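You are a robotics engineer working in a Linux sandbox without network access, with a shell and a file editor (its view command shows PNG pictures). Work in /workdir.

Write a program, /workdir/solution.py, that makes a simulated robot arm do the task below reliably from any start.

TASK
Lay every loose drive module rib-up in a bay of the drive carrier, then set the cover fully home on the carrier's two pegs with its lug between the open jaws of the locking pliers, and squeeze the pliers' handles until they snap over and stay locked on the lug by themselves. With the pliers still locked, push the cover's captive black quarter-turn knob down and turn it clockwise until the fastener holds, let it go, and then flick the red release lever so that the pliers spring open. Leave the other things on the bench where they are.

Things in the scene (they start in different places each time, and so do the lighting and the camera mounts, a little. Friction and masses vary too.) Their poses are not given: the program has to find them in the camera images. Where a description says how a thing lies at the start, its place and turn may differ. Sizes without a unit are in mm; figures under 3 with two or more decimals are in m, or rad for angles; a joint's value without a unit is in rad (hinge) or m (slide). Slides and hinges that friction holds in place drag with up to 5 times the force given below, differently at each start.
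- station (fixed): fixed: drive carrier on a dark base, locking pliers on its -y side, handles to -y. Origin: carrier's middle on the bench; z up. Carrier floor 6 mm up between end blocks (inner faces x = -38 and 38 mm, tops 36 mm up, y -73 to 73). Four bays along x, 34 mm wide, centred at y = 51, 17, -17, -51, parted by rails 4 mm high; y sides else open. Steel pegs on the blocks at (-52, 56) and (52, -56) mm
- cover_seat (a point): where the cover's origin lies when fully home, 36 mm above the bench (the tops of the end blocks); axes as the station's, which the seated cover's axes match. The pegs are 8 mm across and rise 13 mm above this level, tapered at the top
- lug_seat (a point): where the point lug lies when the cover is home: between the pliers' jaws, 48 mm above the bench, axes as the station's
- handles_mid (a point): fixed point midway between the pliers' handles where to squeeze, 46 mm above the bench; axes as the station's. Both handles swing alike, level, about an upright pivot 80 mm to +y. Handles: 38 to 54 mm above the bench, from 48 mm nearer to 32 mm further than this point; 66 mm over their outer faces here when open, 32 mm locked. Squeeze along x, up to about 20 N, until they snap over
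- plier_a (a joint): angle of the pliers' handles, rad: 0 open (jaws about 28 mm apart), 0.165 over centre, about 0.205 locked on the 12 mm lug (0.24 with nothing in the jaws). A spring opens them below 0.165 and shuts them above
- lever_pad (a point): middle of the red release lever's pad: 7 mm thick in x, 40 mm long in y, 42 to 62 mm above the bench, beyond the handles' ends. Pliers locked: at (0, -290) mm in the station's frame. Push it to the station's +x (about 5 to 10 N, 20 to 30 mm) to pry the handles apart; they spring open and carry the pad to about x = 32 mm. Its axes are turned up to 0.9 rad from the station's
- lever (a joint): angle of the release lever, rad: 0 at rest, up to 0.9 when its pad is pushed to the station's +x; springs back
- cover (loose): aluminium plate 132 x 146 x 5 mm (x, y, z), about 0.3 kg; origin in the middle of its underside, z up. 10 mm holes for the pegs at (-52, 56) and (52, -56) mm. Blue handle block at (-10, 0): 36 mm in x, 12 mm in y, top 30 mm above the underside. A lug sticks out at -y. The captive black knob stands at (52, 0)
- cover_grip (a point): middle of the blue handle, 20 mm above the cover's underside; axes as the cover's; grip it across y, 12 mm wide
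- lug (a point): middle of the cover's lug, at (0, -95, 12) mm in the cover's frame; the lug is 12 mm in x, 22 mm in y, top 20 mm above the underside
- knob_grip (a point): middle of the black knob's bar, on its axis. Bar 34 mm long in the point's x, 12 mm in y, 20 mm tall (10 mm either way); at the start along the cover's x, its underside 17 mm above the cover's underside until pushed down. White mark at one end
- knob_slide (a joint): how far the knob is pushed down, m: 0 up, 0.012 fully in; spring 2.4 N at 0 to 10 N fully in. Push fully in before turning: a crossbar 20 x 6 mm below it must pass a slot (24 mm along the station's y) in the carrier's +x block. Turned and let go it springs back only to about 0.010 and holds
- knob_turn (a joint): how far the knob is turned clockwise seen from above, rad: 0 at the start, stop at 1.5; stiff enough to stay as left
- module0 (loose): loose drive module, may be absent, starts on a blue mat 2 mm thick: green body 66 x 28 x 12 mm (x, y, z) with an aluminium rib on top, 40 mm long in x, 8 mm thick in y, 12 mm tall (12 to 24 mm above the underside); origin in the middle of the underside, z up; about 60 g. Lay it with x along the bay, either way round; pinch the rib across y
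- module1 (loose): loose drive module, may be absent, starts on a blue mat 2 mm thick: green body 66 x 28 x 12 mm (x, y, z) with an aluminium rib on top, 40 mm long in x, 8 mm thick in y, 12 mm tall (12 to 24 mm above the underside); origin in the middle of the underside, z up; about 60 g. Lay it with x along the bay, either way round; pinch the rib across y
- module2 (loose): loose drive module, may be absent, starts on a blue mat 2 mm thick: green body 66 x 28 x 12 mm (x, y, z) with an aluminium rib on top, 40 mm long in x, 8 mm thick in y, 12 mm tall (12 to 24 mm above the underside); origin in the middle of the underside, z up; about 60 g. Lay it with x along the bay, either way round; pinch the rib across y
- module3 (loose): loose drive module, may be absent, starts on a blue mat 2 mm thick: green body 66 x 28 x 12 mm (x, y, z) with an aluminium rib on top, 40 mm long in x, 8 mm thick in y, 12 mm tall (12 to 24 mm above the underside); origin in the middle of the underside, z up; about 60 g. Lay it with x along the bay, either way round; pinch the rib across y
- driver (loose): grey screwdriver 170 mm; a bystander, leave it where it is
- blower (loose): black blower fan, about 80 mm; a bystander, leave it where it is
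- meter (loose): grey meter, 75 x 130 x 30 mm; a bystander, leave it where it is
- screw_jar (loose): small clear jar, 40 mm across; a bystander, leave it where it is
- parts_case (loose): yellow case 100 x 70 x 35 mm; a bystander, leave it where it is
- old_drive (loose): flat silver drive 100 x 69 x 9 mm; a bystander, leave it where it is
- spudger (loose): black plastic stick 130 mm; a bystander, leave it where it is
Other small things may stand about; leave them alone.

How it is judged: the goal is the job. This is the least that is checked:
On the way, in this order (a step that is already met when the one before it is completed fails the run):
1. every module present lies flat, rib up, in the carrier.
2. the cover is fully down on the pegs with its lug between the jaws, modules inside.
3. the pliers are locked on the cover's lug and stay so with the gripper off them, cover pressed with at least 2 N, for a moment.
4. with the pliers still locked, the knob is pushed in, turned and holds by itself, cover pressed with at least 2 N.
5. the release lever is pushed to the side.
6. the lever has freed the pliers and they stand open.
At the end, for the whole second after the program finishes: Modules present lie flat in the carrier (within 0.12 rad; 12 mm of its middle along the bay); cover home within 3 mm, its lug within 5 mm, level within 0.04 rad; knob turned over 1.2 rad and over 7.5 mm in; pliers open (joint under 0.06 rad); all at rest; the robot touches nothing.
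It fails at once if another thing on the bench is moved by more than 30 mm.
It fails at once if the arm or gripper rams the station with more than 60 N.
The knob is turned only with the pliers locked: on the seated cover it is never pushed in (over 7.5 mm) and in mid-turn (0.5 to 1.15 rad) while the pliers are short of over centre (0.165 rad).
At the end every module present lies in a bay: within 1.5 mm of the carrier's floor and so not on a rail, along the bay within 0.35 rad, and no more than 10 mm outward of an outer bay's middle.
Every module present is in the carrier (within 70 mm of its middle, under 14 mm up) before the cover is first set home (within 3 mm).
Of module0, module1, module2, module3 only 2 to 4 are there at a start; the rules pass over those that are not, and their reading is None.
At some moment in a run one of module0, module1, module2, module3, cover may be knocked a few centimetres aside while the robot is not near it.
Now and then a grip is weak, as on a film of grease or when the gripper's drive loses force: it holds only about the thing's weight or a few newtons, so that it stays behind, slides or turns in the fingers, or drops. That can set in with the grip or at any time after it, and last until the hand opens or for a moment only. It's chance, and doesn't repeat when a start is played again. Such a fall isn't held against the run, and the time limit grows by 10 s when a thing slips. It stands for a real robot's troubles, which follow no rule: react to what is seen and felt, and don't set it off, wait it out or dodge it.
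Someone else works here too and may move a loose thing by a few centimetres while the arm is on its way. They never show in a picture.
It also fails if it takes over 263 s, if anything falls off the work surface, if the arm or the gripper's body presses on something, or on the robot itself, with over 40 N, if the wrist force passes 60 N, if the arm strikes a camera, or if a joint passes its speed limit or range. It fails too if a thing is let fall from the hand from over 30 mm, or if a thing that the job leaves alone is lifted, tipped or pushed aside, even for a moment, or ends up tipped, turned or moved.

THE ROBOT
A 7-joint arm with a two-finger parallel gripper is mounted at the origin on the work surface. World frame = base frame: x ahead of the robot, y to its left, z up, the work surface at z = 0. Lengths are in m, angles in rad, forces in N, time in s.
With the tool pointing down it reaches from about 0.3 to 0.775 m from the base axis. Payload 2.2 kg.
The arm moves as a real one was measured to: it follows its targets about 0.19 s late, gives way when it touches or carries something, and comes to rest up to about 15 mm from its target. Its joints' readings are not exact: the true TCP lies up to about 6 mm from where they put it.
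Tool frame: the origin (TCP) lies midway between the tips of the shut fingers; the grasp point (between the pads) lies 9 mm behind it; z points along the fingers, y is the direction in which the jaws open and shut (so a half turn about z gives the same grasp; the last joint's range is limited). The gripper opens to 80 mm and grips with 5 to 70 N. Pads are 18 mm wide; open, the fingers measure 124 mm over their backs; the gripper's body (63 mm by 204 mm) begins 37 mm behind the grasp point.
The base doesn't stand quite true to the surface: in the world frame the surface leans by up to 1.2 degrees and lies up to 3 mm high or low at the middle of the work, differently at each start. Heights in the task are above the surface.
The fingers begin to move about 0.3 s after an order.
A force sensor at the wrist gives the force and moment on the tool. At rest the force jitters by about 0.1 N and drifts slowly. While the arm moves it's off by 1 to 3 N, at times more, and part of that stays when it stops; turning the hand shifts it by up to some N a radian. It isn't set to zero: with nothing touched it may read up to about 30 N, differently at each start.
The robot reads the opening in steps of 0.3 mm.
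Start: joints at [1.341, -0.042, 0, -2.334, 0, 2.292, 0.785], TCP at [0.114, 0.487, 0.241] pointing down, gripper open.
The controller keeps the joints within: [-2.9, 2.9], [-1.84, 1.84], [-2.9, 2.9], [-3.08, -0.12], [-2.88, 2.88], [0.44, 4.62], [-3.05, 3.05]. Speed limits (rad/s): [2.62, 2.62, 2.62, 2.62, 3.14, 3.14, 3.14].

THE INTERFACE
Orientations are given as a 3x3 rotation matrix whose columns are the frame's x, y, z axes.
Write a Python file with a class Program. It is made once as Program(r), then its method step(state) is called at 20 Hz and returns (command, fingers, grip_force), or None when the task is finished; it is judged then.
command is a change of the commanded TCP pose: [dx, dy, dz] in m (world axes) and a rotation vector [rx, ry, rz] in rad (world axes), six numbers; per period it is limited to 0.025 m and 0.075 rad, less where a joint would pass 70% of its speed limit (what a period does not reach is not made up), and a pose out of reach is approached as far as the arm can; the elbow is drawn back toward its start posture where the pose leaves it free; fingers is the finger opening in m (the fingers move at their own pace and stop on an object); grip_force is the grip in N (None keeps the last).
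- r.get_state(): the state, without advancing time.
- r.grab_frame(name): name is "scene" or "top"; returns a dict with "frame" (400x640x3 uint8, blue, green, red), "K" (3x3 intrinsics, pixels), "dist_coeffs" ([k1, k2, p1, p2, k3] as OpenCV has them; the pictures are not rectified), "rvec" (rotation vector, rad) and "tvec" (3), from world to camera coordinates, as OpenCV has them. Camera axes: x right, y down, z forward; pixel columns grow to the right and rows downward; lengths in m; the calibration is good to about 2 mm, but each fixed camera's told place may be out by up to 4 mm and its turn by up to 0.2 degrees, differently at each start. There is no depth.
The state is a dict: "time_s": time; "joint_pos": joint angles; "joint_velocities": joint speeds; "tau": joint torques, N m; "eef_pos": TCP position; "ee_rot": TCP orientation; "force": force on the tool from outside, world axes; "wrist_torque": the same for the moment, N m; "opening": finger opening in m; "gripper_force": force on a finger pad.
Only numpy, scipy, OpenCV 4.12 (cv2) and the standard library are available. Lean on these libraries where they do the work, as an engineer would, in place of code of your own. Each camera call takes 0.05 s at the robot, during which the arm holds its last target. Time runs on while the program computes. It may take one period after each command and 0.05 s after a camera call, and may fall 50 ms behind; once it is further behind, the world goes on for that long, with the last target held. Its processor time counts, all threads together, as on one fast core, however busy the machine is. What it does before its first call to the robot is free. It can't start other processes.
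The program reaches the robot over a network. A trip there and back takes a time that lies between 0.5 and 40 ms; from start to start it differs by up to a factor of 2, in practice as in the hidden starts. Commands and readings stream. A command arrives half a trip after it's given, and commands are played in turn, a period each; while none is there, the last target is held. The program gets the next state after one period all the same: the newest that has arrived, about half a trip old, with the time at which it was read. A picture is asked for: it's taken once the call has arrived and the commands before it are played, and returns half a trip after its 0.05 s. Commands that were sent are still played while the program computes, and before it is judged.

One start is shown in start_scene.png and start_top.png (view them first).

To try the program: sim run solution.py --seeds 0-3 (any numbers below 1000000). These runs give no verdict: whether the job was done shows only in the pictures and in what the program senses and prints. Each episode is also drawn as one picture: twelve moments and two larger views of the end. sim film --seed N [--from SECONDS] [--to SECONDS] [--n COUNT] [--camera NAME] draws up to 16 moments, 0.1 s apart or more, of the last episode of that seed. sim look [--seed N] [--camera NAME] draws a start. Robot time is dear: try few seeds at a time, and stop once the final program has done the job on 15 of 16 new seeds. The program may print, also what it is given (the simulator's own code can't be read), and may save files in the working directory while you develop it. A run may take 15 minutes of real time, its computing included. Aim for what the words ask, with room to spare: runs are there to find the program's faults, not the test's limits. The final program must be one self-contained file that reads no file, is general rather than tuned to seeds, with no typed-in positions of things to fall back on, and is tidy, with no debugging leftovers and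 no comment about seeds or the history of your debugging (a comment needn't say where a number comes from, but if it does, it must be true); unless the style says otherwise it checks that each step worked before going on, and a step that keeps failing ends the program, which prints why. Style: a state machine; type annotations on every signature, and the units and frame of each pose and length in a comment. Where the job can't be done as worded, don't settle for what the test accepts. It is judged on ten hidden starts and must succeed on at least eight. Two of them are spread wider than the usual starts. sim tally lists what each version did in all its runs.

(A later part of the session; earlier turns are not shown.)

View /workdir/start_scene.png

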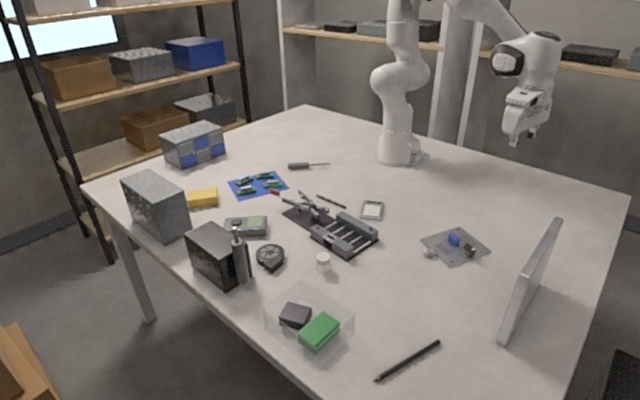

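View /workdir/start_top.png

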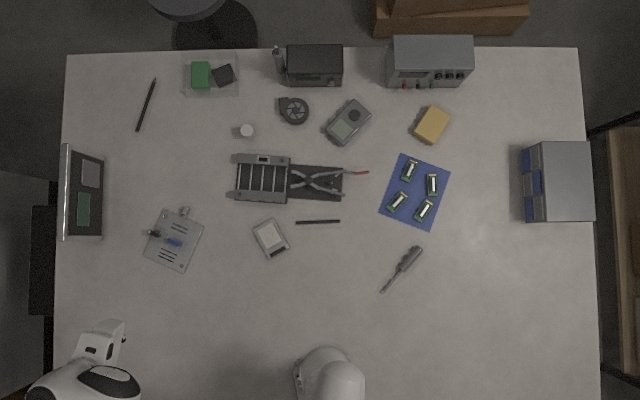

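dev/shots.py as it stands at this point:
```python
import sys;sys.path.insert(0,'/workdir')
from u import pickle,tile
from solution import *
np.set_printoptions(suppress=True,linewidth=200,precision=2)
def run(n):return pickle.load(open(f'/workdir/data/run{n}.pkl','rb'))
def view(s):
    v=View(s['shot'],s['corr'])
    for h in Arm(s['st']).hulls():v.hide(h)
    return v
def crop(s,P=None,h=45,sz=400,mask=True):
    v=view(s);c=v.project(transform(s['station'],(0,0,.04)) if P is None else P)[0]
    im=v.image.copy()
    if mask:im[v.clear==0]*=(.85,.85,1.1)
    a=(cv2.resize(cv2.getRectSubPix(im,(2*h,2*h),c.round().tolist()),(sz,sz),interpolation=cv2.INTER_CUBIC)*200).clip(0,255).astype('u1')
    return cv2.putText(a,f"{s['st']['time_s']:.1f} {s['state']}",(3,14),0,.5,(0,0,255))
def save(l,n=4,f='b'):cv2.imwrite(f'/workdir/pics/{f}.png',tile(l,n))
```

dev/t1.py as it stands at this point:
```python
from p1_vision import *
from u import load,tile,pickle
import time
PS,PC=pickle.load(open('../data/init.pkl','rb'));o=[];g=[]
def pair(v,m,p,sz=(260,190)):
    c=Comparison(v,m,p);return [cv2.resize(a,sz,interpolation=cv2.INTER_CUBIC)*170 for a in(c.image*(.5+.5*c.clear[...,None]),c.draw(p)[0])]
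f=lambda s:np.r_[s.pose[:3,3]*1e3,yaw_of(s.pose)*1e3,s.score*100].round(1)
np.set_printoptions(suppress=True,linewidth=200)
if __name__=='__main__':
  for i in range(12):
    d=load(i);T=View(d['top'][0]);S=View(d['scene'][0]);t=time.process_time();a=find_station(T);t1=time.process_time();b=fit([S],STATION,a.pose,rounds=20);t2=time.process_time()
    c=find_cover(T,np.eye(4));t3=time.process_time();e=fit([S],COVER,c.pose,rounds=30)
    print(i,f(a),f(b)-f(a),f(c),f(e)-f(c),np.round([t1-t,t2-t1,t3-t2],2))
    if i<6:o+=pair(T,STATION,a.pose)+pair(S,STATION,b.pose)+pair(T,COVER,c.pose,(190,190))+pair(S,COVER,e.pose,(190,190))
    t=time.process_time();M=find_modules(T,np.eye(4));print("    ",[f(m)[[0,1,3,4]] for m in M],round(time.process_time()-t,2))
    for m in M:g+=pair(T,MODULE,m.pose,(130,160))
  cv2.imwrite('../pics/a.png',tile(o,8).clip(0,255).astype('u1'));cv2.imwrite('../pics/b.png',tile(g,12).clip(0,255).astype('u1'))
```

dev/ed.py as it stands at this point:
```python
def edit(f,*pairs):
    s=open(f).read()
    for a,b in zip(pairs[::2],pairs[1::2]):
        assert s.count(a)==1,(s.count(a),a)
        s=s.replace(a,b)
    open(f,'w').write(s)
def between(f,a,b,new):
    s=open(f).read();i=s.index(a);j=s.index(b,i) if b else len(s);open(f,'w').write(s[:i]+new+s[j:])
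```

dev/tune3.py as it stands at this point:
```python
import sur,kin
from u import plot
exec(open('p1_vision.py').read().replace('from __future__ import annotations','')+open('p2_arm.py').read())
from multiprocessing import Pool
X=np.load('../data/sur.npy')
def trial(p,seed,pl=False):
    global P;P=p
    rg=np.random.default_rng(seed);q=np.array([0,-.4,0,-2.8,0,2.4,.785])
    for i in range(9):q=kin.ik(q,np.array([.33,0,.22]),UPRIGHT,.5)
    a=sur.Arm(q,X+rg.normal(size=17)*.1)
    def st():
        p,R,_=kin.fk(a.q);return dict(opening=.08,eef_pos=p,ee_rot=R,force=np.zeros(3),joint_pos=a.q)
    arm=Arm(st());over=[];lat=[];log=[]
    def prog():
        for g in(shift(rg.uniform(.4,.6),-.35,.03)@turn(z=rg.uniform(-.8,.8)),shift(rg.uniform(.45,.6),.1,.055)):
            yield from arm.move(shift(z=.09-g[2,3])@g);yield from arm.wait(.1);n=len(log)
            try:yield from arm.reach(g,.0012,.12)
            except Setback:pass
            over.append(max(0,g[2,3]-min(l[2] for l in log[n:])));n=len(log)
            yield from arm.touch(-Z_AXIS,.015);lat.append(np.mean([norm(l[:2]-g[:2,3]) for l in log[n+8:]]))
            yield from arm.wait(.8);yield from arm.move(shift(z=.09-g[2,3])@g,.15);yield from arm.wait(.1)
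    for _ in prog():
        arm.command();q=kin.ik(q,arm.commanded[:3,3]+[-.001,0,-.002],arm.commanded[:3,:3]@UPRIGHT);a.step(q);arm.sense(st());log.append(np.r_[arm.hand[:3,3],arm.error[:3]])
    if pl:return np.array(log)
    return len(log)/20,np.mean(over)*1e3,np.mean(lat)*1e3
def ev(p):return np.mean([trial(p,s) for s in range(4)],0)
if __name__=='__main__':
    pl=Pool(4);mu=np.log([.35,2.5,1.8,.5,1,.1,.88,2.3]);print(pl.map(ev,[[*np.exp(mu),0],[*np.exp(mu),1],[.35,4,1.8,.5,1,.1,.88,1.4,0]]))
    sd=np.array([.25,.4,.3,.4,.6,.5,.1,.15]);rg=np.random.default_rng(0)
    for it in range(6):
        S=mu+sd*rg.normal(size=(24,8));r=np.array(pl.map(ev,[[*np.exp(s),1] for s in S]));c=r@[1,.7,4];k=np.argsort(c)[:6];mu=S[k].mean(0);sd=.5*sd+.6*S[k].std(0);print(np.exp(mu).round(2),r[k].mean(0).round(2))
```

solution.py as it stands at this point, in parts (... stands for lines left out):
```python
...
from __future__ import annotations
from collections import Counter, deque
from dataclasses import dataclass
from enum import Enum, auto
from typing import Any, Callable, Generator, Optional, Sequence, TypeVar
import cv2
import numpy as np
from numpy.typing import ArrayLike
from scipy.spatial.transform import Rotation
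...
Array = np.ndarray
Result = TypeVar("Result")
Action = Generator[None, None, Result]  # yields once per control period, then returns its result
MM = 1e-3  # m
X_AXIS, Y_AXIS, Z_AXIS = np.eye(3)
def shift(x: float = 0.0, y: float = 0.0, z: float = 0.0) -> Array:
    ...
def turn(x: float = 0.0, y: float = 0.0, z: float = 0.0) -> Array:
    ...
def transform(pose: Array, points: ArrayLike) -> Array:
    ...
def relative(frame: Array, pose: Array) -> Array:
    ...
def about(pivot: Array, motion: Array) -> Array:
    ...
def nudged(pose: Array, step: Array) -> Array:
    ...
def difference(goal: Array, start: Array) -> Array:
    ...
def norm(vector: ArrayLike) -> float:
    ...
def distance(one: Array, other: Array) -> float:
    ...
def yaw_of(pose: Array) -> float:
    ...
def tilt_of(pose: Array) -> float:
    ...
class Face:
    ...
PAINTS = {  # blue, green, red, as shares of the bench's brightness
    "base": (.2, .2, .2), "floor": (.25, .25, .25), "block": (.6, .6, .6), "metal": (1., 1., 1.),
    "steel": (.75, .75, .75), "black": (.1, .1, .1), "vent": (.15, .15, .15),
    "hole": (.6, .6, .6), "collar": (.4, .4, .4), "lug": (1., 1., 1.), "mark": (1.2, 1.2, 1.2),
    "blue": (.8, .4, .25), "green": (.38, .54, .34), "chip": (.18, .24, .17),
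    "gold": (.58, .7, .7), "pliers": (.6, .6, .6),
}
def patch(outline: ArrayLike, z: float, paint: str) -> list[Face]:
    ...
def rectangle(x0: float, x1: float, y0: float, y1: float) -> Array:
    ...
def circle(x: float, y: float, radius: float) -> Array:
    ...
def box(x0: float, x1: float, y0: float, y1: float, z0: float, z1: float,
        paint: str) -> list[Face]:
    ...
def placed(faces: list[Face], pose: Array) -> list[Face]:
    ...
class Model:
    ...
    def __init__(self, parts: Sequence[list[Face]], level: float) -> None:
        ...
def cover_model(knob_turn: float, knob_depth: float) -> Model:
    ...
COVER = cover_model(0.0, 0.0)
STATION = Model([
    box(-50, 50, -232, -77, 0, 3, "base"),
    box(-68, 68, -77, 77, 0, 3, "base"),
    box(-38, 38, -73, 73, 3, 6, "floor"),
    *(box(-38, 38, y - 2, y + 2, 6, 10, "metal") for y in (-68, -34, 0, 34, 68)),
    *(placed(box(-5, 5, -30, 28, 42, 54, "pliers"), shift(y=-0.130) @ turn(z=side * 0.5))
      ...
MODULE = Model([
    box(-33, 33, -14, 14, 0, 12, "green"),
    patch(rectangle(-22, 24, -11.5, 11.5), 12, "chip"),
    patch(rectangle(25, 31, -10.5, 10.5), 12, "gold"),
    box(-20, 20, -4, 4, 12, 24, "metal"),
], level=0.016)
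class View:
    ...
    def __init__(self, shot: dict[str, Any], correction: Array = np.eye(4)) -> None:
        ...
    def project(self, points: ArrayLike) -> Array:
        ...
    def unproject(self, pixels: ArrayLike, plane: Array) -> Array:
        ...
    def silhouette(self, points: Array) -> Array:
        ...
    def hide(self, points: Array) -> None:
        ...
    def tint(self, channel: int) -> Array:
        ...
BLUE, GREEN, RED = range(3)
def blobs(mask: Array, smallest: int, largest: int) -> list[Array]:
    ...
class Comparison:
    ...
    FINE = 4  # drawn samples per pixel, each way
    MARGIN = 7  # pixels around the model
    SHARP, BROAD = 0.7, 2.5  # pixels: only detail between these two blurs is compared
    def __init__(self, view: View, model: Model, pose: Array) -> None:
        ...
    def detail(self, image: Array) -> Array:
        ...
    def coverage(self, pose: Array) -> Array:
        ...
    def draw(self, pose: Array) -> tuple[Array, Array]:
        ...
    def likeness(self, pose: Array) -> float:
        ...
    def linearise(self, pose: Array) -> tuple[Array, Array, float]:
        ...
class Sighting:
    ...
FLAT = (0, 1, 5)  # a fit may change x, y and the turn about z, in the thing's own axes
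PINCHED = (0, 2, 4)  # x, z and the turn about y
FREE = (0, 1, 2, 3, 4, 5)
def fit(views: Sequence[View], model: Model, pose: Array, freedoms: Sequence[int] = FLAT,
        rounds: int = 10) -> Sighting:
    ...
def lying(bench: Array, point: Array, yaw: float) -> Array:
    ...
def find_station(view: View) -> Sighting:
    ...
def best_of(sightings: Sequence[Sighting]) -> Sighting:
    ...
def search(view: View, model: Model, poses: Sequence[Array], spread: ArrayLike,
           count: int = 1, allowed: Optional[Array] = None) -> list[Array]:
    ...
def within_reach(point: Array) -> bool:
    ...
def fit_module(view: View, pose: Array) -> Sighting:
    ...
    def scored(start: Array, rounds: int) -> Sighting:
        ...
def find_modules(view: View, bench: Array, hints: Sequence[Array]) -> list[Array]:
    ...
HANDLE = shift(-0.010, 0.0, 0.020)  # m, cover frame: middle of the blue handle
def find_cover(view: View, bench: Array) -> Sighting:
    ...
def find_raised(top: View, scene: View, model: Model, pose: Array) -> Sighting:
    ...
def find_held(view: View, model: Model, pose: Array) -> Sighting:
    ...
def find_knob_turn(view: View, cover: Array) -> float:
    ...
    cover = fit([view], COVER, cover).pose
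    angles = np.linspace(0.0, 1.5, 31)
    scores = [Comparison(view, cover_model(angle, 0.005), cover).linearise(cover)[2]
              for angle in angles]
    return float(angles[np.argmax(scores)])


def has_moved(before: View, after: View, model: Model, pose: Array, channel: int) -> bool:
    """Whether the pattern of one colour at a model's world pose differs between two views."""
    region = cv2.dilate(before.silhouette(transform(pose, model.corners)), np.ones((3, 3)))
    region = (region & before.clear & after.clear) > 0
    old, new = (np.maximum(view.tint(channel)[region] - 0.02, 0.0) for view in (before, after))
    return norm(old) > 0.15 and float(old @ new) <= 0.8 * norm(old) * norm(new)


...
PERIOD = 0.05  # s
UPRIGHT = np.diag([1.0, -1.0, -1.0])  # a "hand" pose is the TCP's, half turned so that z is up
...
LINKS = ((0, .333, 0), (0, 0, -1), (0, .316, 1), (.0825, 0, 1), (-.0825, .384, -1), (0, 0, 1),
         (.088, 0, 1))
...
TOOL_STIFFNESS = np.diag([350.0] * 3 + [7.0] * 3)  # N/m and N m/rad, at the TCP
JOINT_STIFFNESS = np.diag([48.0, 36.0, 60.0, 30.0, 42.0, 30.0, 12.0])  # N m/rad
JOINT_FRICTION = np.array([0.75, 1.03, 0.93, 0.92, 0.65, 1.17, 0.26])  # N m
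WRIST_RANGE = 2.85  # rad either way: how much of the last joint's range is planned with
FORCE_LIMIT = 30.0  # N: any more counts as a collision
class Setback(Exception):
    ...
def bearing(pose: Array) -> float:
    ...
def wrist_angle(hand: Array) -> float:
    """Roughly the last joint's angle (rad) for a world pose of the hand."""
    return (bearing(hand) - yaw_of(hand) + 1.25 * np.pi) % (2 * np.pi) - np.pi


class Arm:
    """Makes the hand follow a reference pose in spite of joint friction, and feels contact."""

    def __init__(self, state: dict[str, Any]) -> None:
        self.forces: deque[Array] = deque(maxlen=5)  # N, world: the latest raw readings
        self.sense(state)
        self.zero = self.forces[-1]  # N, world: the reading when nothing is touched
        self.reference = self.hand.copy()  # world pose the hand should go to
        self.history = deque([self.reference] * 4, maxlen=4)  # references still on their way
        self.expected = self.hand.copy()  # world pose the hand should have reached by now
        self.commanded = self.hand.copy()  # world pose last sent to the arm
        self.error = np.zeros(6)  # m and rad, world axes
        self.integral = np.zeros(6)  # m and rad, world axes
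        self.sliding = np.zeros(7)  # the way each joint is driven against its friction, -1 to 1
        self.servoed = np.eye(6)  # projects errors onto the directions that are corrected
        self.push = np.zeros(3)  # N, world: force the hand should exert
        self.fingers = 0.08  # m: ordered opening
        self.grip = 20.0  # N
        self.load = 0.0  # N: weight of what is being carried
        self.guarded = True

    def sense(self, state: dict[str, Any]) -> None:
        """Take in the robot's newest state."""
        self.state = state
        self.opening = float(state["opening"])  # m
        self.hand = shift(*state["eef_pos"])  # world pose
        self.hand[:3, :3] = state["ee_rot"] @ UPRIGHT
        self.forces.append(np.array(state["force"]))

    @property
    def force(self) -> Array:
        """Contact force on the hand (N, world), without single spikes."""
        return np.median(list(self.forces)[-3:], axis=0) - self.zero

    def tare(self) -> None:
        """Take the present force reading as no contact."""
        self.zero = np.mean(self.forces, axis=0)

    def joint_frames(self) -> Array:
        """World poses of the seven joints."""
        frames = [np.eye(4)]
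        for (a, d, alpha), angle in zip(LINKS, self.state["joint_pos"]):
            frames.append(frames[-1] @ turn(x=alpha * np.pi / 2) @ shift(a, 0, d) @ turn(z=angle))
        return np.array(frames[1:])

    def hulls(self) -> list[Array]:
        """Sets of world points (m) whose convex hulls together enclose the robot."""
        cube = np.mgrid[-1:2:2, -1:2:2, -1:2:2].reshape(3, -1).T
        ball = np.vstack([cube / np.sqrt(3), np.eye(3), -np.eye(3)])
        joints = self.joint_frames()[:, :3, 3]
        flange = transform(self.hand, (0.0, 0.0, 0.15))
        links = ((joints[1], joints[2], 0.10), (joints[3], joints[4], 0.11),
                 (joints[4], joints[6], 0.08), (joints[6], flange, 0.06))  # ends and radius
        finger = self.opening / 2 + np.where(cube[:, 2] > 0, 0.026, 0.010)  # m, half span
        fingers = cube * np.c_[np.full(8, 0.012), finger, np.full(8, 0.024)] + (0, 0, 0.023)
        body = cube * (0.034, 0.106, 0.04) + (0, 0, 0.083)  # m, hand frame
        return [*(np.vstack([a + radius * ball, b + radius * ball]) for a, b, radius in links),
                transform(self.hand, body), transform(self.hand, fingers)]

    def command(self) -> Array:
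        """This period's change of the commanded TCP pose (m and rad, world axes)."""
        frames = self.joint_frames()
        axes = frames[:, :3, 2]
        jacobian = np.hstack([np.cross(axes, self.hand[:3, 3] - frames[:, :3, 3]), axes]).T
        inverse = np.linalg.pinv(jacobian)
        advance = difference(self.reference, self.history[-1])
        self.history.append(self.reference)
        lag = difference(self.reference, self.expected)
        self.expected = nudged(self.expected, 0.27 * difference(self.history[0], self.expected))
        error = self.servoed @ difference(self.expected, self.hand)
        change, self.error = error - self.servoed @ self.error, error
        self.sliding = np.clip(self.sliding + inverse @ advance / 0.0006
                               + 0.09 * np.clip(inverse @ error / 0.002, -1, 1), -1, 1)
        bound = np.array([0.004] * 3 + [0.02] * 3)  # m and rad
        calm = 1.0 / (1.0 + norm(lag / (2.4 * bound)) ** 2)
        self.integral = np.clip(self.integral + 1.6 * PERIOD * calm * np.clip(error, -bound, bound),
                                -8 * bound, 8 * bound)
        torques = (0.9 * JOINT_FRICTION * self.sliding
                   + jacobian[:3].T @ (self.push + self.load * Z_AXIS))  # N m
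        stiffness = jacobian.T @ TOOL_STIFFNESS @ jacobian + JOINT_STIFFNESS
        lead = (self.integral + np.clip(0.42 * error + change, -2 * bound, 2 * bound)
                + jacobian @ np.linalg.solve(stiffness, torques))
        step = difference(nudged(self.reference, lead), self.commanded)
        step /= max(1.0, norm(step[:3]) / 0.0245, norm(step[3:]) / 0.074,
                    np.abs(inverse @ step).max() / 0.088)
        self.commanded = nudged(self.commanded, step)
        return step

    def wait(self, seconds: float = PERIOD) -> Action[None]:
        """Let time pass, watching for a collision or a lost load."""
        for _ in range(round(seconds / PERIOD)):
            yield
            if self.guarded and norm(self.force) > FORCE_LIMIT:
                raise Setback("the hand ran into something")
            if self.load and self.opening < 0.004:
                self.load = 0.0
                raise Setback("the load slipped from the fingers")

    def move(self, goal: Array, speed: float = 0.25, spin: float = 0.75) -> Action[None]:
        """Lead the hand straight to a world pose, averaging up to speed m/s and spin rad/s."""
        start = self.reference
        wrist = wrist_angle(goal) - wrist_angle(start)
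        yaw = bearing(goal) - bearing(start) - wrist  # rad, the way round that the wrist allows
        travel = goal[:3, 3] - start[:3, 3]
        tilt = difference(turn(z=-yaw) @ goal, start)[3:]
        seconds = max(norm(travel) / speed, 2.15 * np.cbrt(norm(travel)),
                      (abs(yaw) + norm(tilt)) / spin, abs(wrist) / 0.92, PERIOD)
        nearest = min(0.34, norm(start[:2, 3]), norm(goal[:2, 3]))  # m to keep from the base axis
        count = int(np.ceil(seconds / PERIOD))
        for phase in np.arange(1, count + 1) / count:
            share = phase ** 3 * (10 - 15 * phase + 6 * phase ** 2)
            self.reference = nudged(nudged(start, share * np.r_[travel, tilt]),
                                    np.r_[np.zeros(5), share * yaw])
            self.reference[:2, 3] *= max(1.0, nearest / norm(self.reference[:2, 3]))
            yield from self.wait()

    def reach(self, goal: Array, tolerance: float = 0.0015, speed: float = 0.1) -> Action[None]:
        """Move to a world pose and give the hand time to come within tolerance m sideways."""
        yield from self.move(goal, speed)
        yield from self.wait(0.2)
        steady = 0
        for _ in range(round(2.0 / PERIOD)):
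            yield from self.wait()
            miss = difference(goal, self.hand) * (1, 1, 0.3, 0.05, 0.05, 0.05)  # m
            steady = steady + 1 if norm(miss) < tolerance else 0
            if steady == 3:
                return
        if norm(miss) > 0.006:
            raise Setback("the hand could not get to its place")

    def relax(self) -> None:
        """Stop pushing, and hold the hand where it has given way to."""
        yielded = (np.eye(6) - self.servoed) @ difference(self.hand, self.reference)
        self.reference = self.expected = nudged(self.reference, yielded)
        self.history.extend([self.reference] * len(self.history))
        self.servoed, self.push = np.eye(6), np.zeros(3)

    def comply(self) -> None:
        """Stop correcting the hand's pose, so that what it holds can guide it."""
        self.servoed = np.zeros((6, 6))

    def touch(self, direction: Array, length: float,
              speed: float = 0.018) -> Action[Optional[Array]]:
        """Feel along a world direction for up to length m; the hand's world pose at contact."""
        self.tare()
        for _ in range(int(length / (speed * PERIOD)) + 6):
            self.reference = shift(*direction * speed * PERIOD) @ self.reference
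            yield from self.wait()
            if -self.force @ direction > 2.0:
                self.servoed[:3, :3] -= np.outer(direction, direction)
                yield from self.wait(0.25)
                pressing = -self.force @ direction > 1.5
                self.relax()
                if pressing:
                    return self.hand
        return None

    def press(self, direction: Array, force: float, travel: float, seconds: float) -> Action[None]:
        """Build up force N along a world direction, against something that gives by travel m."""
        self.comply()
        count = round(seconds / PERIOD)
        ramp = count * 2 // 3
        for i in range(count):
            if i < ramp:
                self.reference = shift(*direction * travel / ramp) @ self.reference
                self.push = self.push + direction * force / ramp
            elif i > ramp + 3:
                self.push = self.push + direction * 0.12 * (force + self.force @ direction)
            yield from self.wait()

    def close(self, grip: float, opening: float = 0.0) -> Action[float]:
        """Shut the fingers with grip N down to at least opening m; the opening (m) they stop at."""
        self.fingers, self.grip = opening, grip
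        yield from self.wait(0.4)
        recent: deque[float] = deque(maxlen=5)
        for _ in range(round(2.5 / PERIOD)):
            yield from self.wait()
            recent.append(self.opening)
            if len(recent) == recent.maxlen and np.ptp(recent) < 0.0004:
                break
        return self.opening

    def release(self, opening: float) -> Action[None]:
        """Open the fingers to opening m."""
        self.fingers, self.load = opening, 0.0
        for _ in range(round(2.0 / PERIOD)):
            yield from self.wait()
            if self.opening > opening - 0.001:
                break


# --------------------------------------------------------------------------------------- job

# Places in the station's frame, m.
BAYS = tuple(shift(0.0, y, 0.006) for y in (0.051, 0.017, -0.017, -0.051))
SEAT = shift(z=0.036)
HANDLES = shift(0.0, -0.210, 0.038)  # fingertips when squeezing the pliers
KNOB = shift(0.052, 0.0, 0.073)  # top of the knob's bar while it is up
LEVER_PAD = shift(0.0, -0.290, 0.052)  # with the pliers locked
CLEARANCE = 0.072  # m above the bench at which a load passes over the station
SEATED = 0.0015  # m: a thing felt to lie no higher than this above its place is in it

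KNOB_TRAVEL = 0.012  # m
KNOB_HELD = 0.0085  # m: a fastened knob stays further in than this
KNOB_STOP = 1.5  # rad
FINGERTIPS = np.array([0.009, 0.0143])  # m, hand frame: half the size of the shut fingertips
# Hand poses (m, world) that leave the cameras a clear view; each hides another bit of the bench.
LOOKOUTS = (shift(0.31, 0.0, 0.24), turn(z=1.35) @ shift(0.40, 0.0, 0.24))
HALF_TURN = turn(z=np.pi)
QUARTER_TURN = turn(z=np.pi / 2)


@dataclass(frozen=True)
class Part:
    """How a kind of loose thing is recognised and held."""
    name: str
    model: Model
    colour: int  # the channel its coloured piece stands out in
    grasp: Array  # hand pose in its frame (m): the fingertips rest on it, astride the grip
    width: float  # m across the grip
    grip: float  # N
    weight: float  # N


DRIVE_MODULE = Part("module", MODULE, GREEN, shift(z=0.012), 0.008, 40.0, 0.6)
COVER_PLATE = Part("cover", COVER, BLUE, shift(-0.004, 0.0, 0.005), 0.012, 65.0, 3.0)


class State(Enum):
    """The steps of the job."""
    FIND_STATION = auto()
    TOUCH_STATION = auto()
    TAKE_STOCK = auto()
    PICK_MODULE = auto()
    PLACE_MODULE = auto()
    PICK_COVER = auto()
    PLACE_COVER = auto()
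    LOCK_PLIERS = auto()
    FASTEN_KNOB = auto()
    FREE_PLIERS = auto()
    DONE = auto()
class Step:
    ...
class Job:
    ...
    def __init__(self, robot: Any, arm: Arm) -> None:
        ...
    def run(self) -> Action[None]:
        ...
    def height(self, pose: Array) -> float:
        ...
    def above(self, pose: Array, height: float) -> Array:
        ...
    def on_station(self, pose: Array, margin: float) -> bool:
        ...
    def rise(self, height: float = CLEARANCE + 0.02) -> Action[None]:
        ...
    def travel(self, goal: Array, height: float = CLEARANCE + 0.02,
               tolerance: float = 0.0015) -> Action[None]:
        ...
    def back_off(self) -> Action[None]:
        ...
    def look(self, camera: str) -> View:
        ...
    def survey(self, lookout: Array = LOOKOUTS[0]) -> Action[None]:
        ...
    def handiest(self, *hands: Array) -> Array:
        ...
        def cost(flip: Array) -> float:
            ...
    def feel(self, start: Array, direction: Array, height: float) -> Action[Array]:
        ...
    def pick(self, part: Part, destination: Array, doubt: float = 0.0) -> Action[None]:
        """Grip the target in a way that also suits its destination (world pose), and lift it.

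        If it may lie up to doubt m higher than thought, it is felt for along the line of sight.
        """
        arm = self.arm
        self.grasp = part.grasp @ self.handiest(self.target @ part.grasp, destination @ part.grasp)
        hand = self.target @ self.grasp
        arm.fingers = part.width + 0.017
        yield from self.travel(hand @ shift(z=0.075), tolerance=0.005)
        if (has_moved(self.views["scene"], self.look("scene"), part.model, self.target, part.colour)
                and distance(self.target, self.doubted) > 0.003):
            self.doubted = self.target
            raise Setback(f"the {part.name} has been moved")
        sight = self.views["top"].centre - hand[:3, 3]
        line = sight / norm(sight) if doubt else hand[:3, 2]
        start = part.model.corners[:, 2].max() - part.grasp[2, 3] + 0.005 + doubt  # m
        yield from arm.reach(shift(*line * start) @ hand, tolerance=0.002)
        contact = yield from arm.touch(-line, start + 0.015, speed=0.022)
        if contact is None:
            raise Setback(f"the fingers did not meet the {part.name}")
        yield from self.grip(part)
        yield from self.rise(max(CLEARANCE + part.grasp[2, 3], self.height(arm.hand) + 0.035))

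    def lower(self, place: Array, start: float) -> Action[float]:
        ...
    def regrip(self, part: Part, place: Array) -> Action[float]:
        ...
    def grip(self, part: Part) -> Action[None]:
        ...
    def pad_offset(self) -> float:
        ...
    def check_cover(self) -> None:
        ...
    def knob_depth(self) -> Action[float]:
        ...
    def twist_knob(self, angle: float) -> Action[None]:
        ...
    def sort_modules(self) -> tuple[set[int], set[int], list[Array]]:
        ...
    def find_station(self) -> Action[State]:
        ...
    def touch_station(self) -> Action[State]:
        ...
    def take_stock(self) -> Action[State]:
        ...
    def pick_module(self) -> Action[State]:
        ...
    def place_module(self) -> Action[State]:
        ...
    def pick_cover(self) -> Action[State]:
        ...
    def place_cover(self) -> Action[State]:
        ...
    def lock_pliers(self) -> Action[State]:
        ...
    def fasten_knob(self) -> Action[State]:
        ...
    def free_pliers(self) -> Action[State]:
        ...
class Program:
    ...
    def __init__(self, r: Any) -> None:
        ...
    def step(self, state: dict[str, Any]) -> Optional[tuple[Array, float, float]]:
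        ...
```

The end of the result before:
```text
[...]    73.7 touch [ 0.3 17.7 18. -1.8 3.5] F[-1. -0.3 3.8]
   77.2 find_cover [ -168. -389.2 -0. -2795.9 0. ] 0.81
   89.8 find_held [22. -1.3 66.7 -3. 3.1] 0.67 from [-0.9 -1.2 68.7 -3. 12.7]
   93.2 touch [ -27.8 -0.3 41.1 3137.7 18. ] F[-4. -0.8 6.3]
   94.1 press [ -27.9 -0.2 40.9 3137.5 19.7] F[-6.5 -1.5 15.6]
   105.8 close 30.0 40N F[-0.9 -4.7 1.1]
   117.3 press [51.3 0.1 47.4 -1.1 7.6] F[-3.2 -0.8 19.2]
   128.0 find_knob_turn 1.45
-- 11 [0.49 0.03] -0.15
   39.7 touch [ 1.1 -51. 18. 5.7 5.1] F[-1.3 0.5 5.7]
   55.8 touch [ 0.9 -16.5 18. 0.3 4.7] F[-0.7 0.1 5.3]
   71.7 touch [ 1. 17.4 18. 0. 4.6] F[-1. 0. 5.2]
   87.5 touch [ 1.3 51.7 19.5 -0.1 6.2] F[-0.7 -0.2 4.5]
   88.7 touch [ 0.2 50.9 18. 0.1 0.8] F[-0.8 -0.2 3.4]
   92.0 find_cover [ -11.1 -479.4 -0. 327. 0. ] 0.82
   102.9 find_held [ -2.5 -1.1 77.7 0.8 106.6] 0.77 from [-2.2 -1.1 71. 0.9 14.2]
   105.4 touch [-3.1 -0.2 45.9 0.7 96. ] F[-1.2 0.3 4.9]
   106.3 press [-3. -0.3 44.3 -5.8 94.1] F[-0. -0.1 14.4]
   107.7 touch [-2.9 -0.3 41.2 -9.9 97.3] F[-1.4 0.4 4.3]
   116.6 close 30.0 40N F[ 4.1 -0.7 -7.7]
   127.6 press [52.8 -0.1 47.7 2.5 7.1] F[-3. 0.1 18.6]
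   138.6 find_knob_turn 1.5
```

```bash
cd /workdir/dev; for n in 6 8 9 11; do cp ../data/run$n.pkl ../data/runA$n.pkl; done; cat > t4.py <<'E'
from shots import *
from t1 import pair
o=[]
for n in sys.argv[1:]:
  L,S,E,ST=run(n)
  for s in [s for s in S if s['state']=='PLACE_COVER' and s['cam']=='scene'][:1]:
    v=view(s);p=Arm(s['st']).hand@np.linalg.inv(s['grasp']);r=find_held(v,COVER,p)
    d=lambda r:f'{(difference(relative(p,r.pose),np.eye(4))*1e3)[[0,2,4]].round(1)} {r.score:.2f}'
    hx=[l[0]['eef_pos'] for l in L if l[5]=='PLACE_COVER' and l[0]['opening']<.013][-1]
    print(n,'truth x %.1f'%((s['grasp'][0,3]-transform(np.linalg.inv(ST),hx)[0])*1e3),d(r),*[d(fit([v],COVER,p,fr,15)) for fr in[(0,),(0,2),(0,2,4)]])
    o+=[a.clip(0,255).astype('u1') for a in pair(v,COVER,r.pose,(270,240))]
save(o,6)
E
python3 t4.py A3 A4 A5 A6 A8 A9 A10 A11; python3 -c "
from shots import *
for n,t in(('A6',69.3),('A6',80),('A8',34)):print([(round(l[0]['opening']*1e3,1),round(l[0]['gripper_force'],1),round(l[0]['eef_pos'][2]*1e3)) for l in run(n)[0] if t-1<l[0]['time_s']<t][::2])
o=[]
for n in('A8','A9','A11'):
  S=run(n)[1];i=[k for k,s in enumerate(S) if s['state']=='PICK_COVER'][0];o+=[crop(S[k],S[i]['target'][:3,3],sz=270) for k in(i-1,i)]
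for n in('A8','A9','A11'):
  S=run(n)[1];i=[k for k,s in enumerate(S) if s['state']=='PICK_MODULE'][0];o+=[crop(S[k],S[i]['target'][:3,3],sz=270) for k in(i-1,i)]
save(o,6,'a')"
```

View /workdir/pics/a.png

View /workdir/pics/b.png

```text
A3 truth x -1.5 [  0.2  -1.2 -43.6] 0.83 [-1.6  0.   0. ] 0.86 [-1.9 -0.3  0. ] 0.86 [  0.2  -1.2 -43.6] 0.83
A4 truth x -1.2 [-0.7  2.6 76.9] 0.79 [1.7 0.  0. ] 0.73 [2.5 1.2 0. ] 0.74 [-0.7  2.6 76.9] 0.79
A5 truth x 2.2 [ 2.4 -3.  -7.2] 0.84 [ 4.5  0.  -0. ] 0.76 [ 2.  -2.9 -0. ] 0.83 [ 2.5 -3.  -7.9] 0.84
A6 truth x 3.1 [ 3.7  1.8 47.6] 0.72 [4.2 0.  0. ] 0.74 [ 4.1 -0.2  0. ] 0.74 [ 3.7  1.8 47.6] 0.72
A8 truth x -1.8 [-2.1  0.7  5.5] 0.86 [-2.8 -0.  -0. ] 0.86 [-2.   0.5 -0. ] 0.86 [-2.1  0.7  5.5] 0.86
A9 truth x 23.8 [ 22.9  -1.7 -15.7] 0.67 [-8.4  0.  -0. ] 0.53 [-7.2  1.5 -0. ] 0.55 [ -5.   3. 111.] 0.52
A10 truth x 0.4 [-0.1 -1.4 11.7] 0.88 [1.1 0.  0. ] 0.82 [ 0.1 -1.7  0. ] 0.88 [-0.1 -1.4 11.7] 0.88
A11 truth x -1.4 [-0.3  6.7 92.6] 0.77 [ 1.5  0.  -0. ] 0.75 [ 3.3  3.9 -0. ] 0.71 [-0.3  6.7 92.6] 0.77
[(18.0, 0.0, 20), (8.4, 0.1, 20), (7.6, 39.9, 20), (7.6, 39.9, 20), (7.9, 5.0, 20), (7.9, 4.6, 20), (7.9, 4.6, 20), (7.9, 4.6, 21), (7.9, 4.6, 25), (4.6, 0.0, 35)]
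[(22.4, 0.0, 20), (13.5, 0.0, 20), (7.6, 39.9, 20), (7.6, 39.9, 20), (7.9, 9.5, 20), (7.9, 2.8, 20), (7.9, 2.7, 20), (7.9, 2.7, 21), (7.9, 2.7, 23), (7.9, 2.7, 29)]
[(24.9, 0.0, 16), (21.6, 0.0, 16), (12.4, 0.0, 16), (7.6, 40.0, 16), (7.6, 40.0, 16), (7.9, 2.1, 16), (7.9, 1.4, 16), (7.9, 1.4, 16), (7.9, 1.4, 17), (7.9, 1.4, 22)]
```

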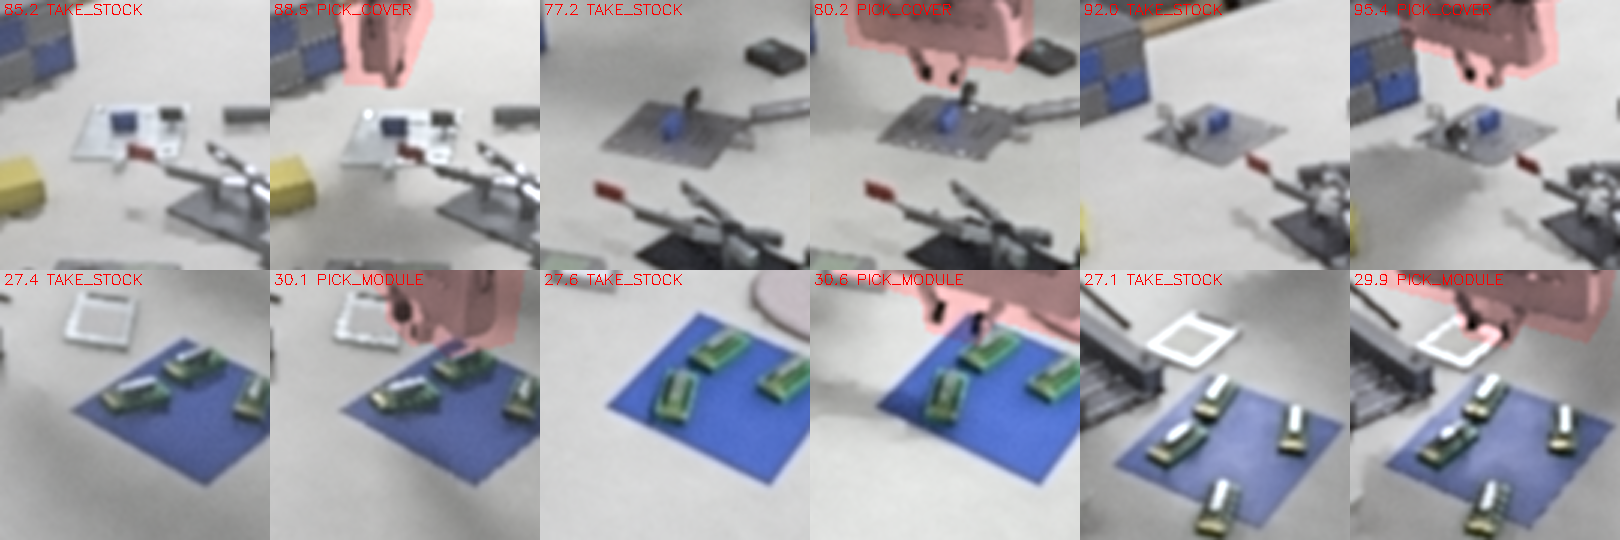

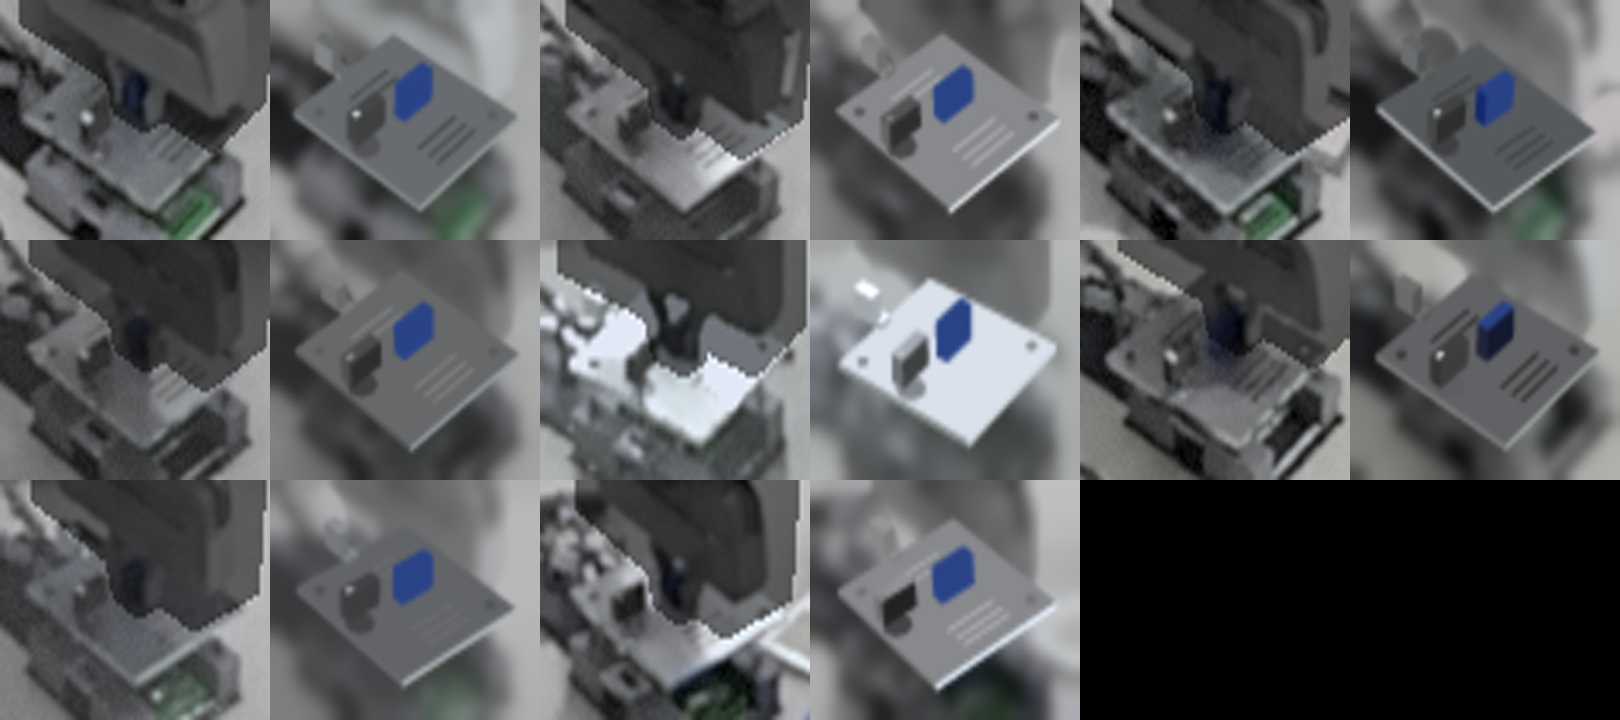

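```bash
cd /workdir/dev; python3 - <<'E'
from ed import *
between('p1_vision.py','def has_moved',None,'''def sameness(before: View, after: View, model: Model, pose: Array) -> float:
    """Correlation of two views within the outline of a model at a world pose; 1 if hidden."""
    old, new = (Comparison(view, model, pose) for view in (before, after))
    inside = (old.coverage(pose)[..., 0] < 0.9) & (old.clear * new.clear > 0)
    if inside.sum() < 40:
        return 1.0
    return float(np.corrcoef(old.seen[inside].ravel(), new.seen[inside].ravel())[0, 1])
''')
f='p3_job.py'
edit(f,'has_moved(self.views["scene"], self.look("scene"), part.model, self.target, part.colour)','sameness(self.views["scene"], self.look("scene"), part.model, self.target) < 0.75',
'    colour: int  # the channel its coloured piece stands out in\n','','MODULE, GREEN,','MODULE,','COVER, BLUE,','COVER,')
E
cat p1_vision.py p2_arm.py p3_job.py > ../solution.py; python3 -c "
from shots import *
for n in 'A2 A3 A4 A5 A6 A8 A9 A10 A11'.split():
  S=run(n)[1];print(n,*[s['state'][5]+'%.2f'%sameness(view(S[k-1]),view(s),COVER if s['state'][5]=='C' else MODULE,s['target']) for k,s in enumerate(S) if s['state'][:4]=='PICK' and s['cam']=='scene'])
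"
```

```text
A2 M0.88 M0.94 M0.96 M0.91
A3 M0.97 M0.98 M0.99 C0.96
A4 M0.98 M0.99 M0.98 M0.99 M0.99 M0.99 M0.98 M0.99 M0.99 M0.98 M0.98 C0.98
A5 M0.97 M0.95 M0.94 M0.91 C0.98
A6 M0.99 M1.00 M1.00 M1.00 M1.00 C0.98
A8 M0.95 M0.99 M0.93 M0.96 C0.69 C0.99
A9 M0.94 M0.96 M0.93 C0.20
A10 M0.96 M0.94 C0.91
A11 M0.98 M0.92 M0.97 M0.97 C0.86
```

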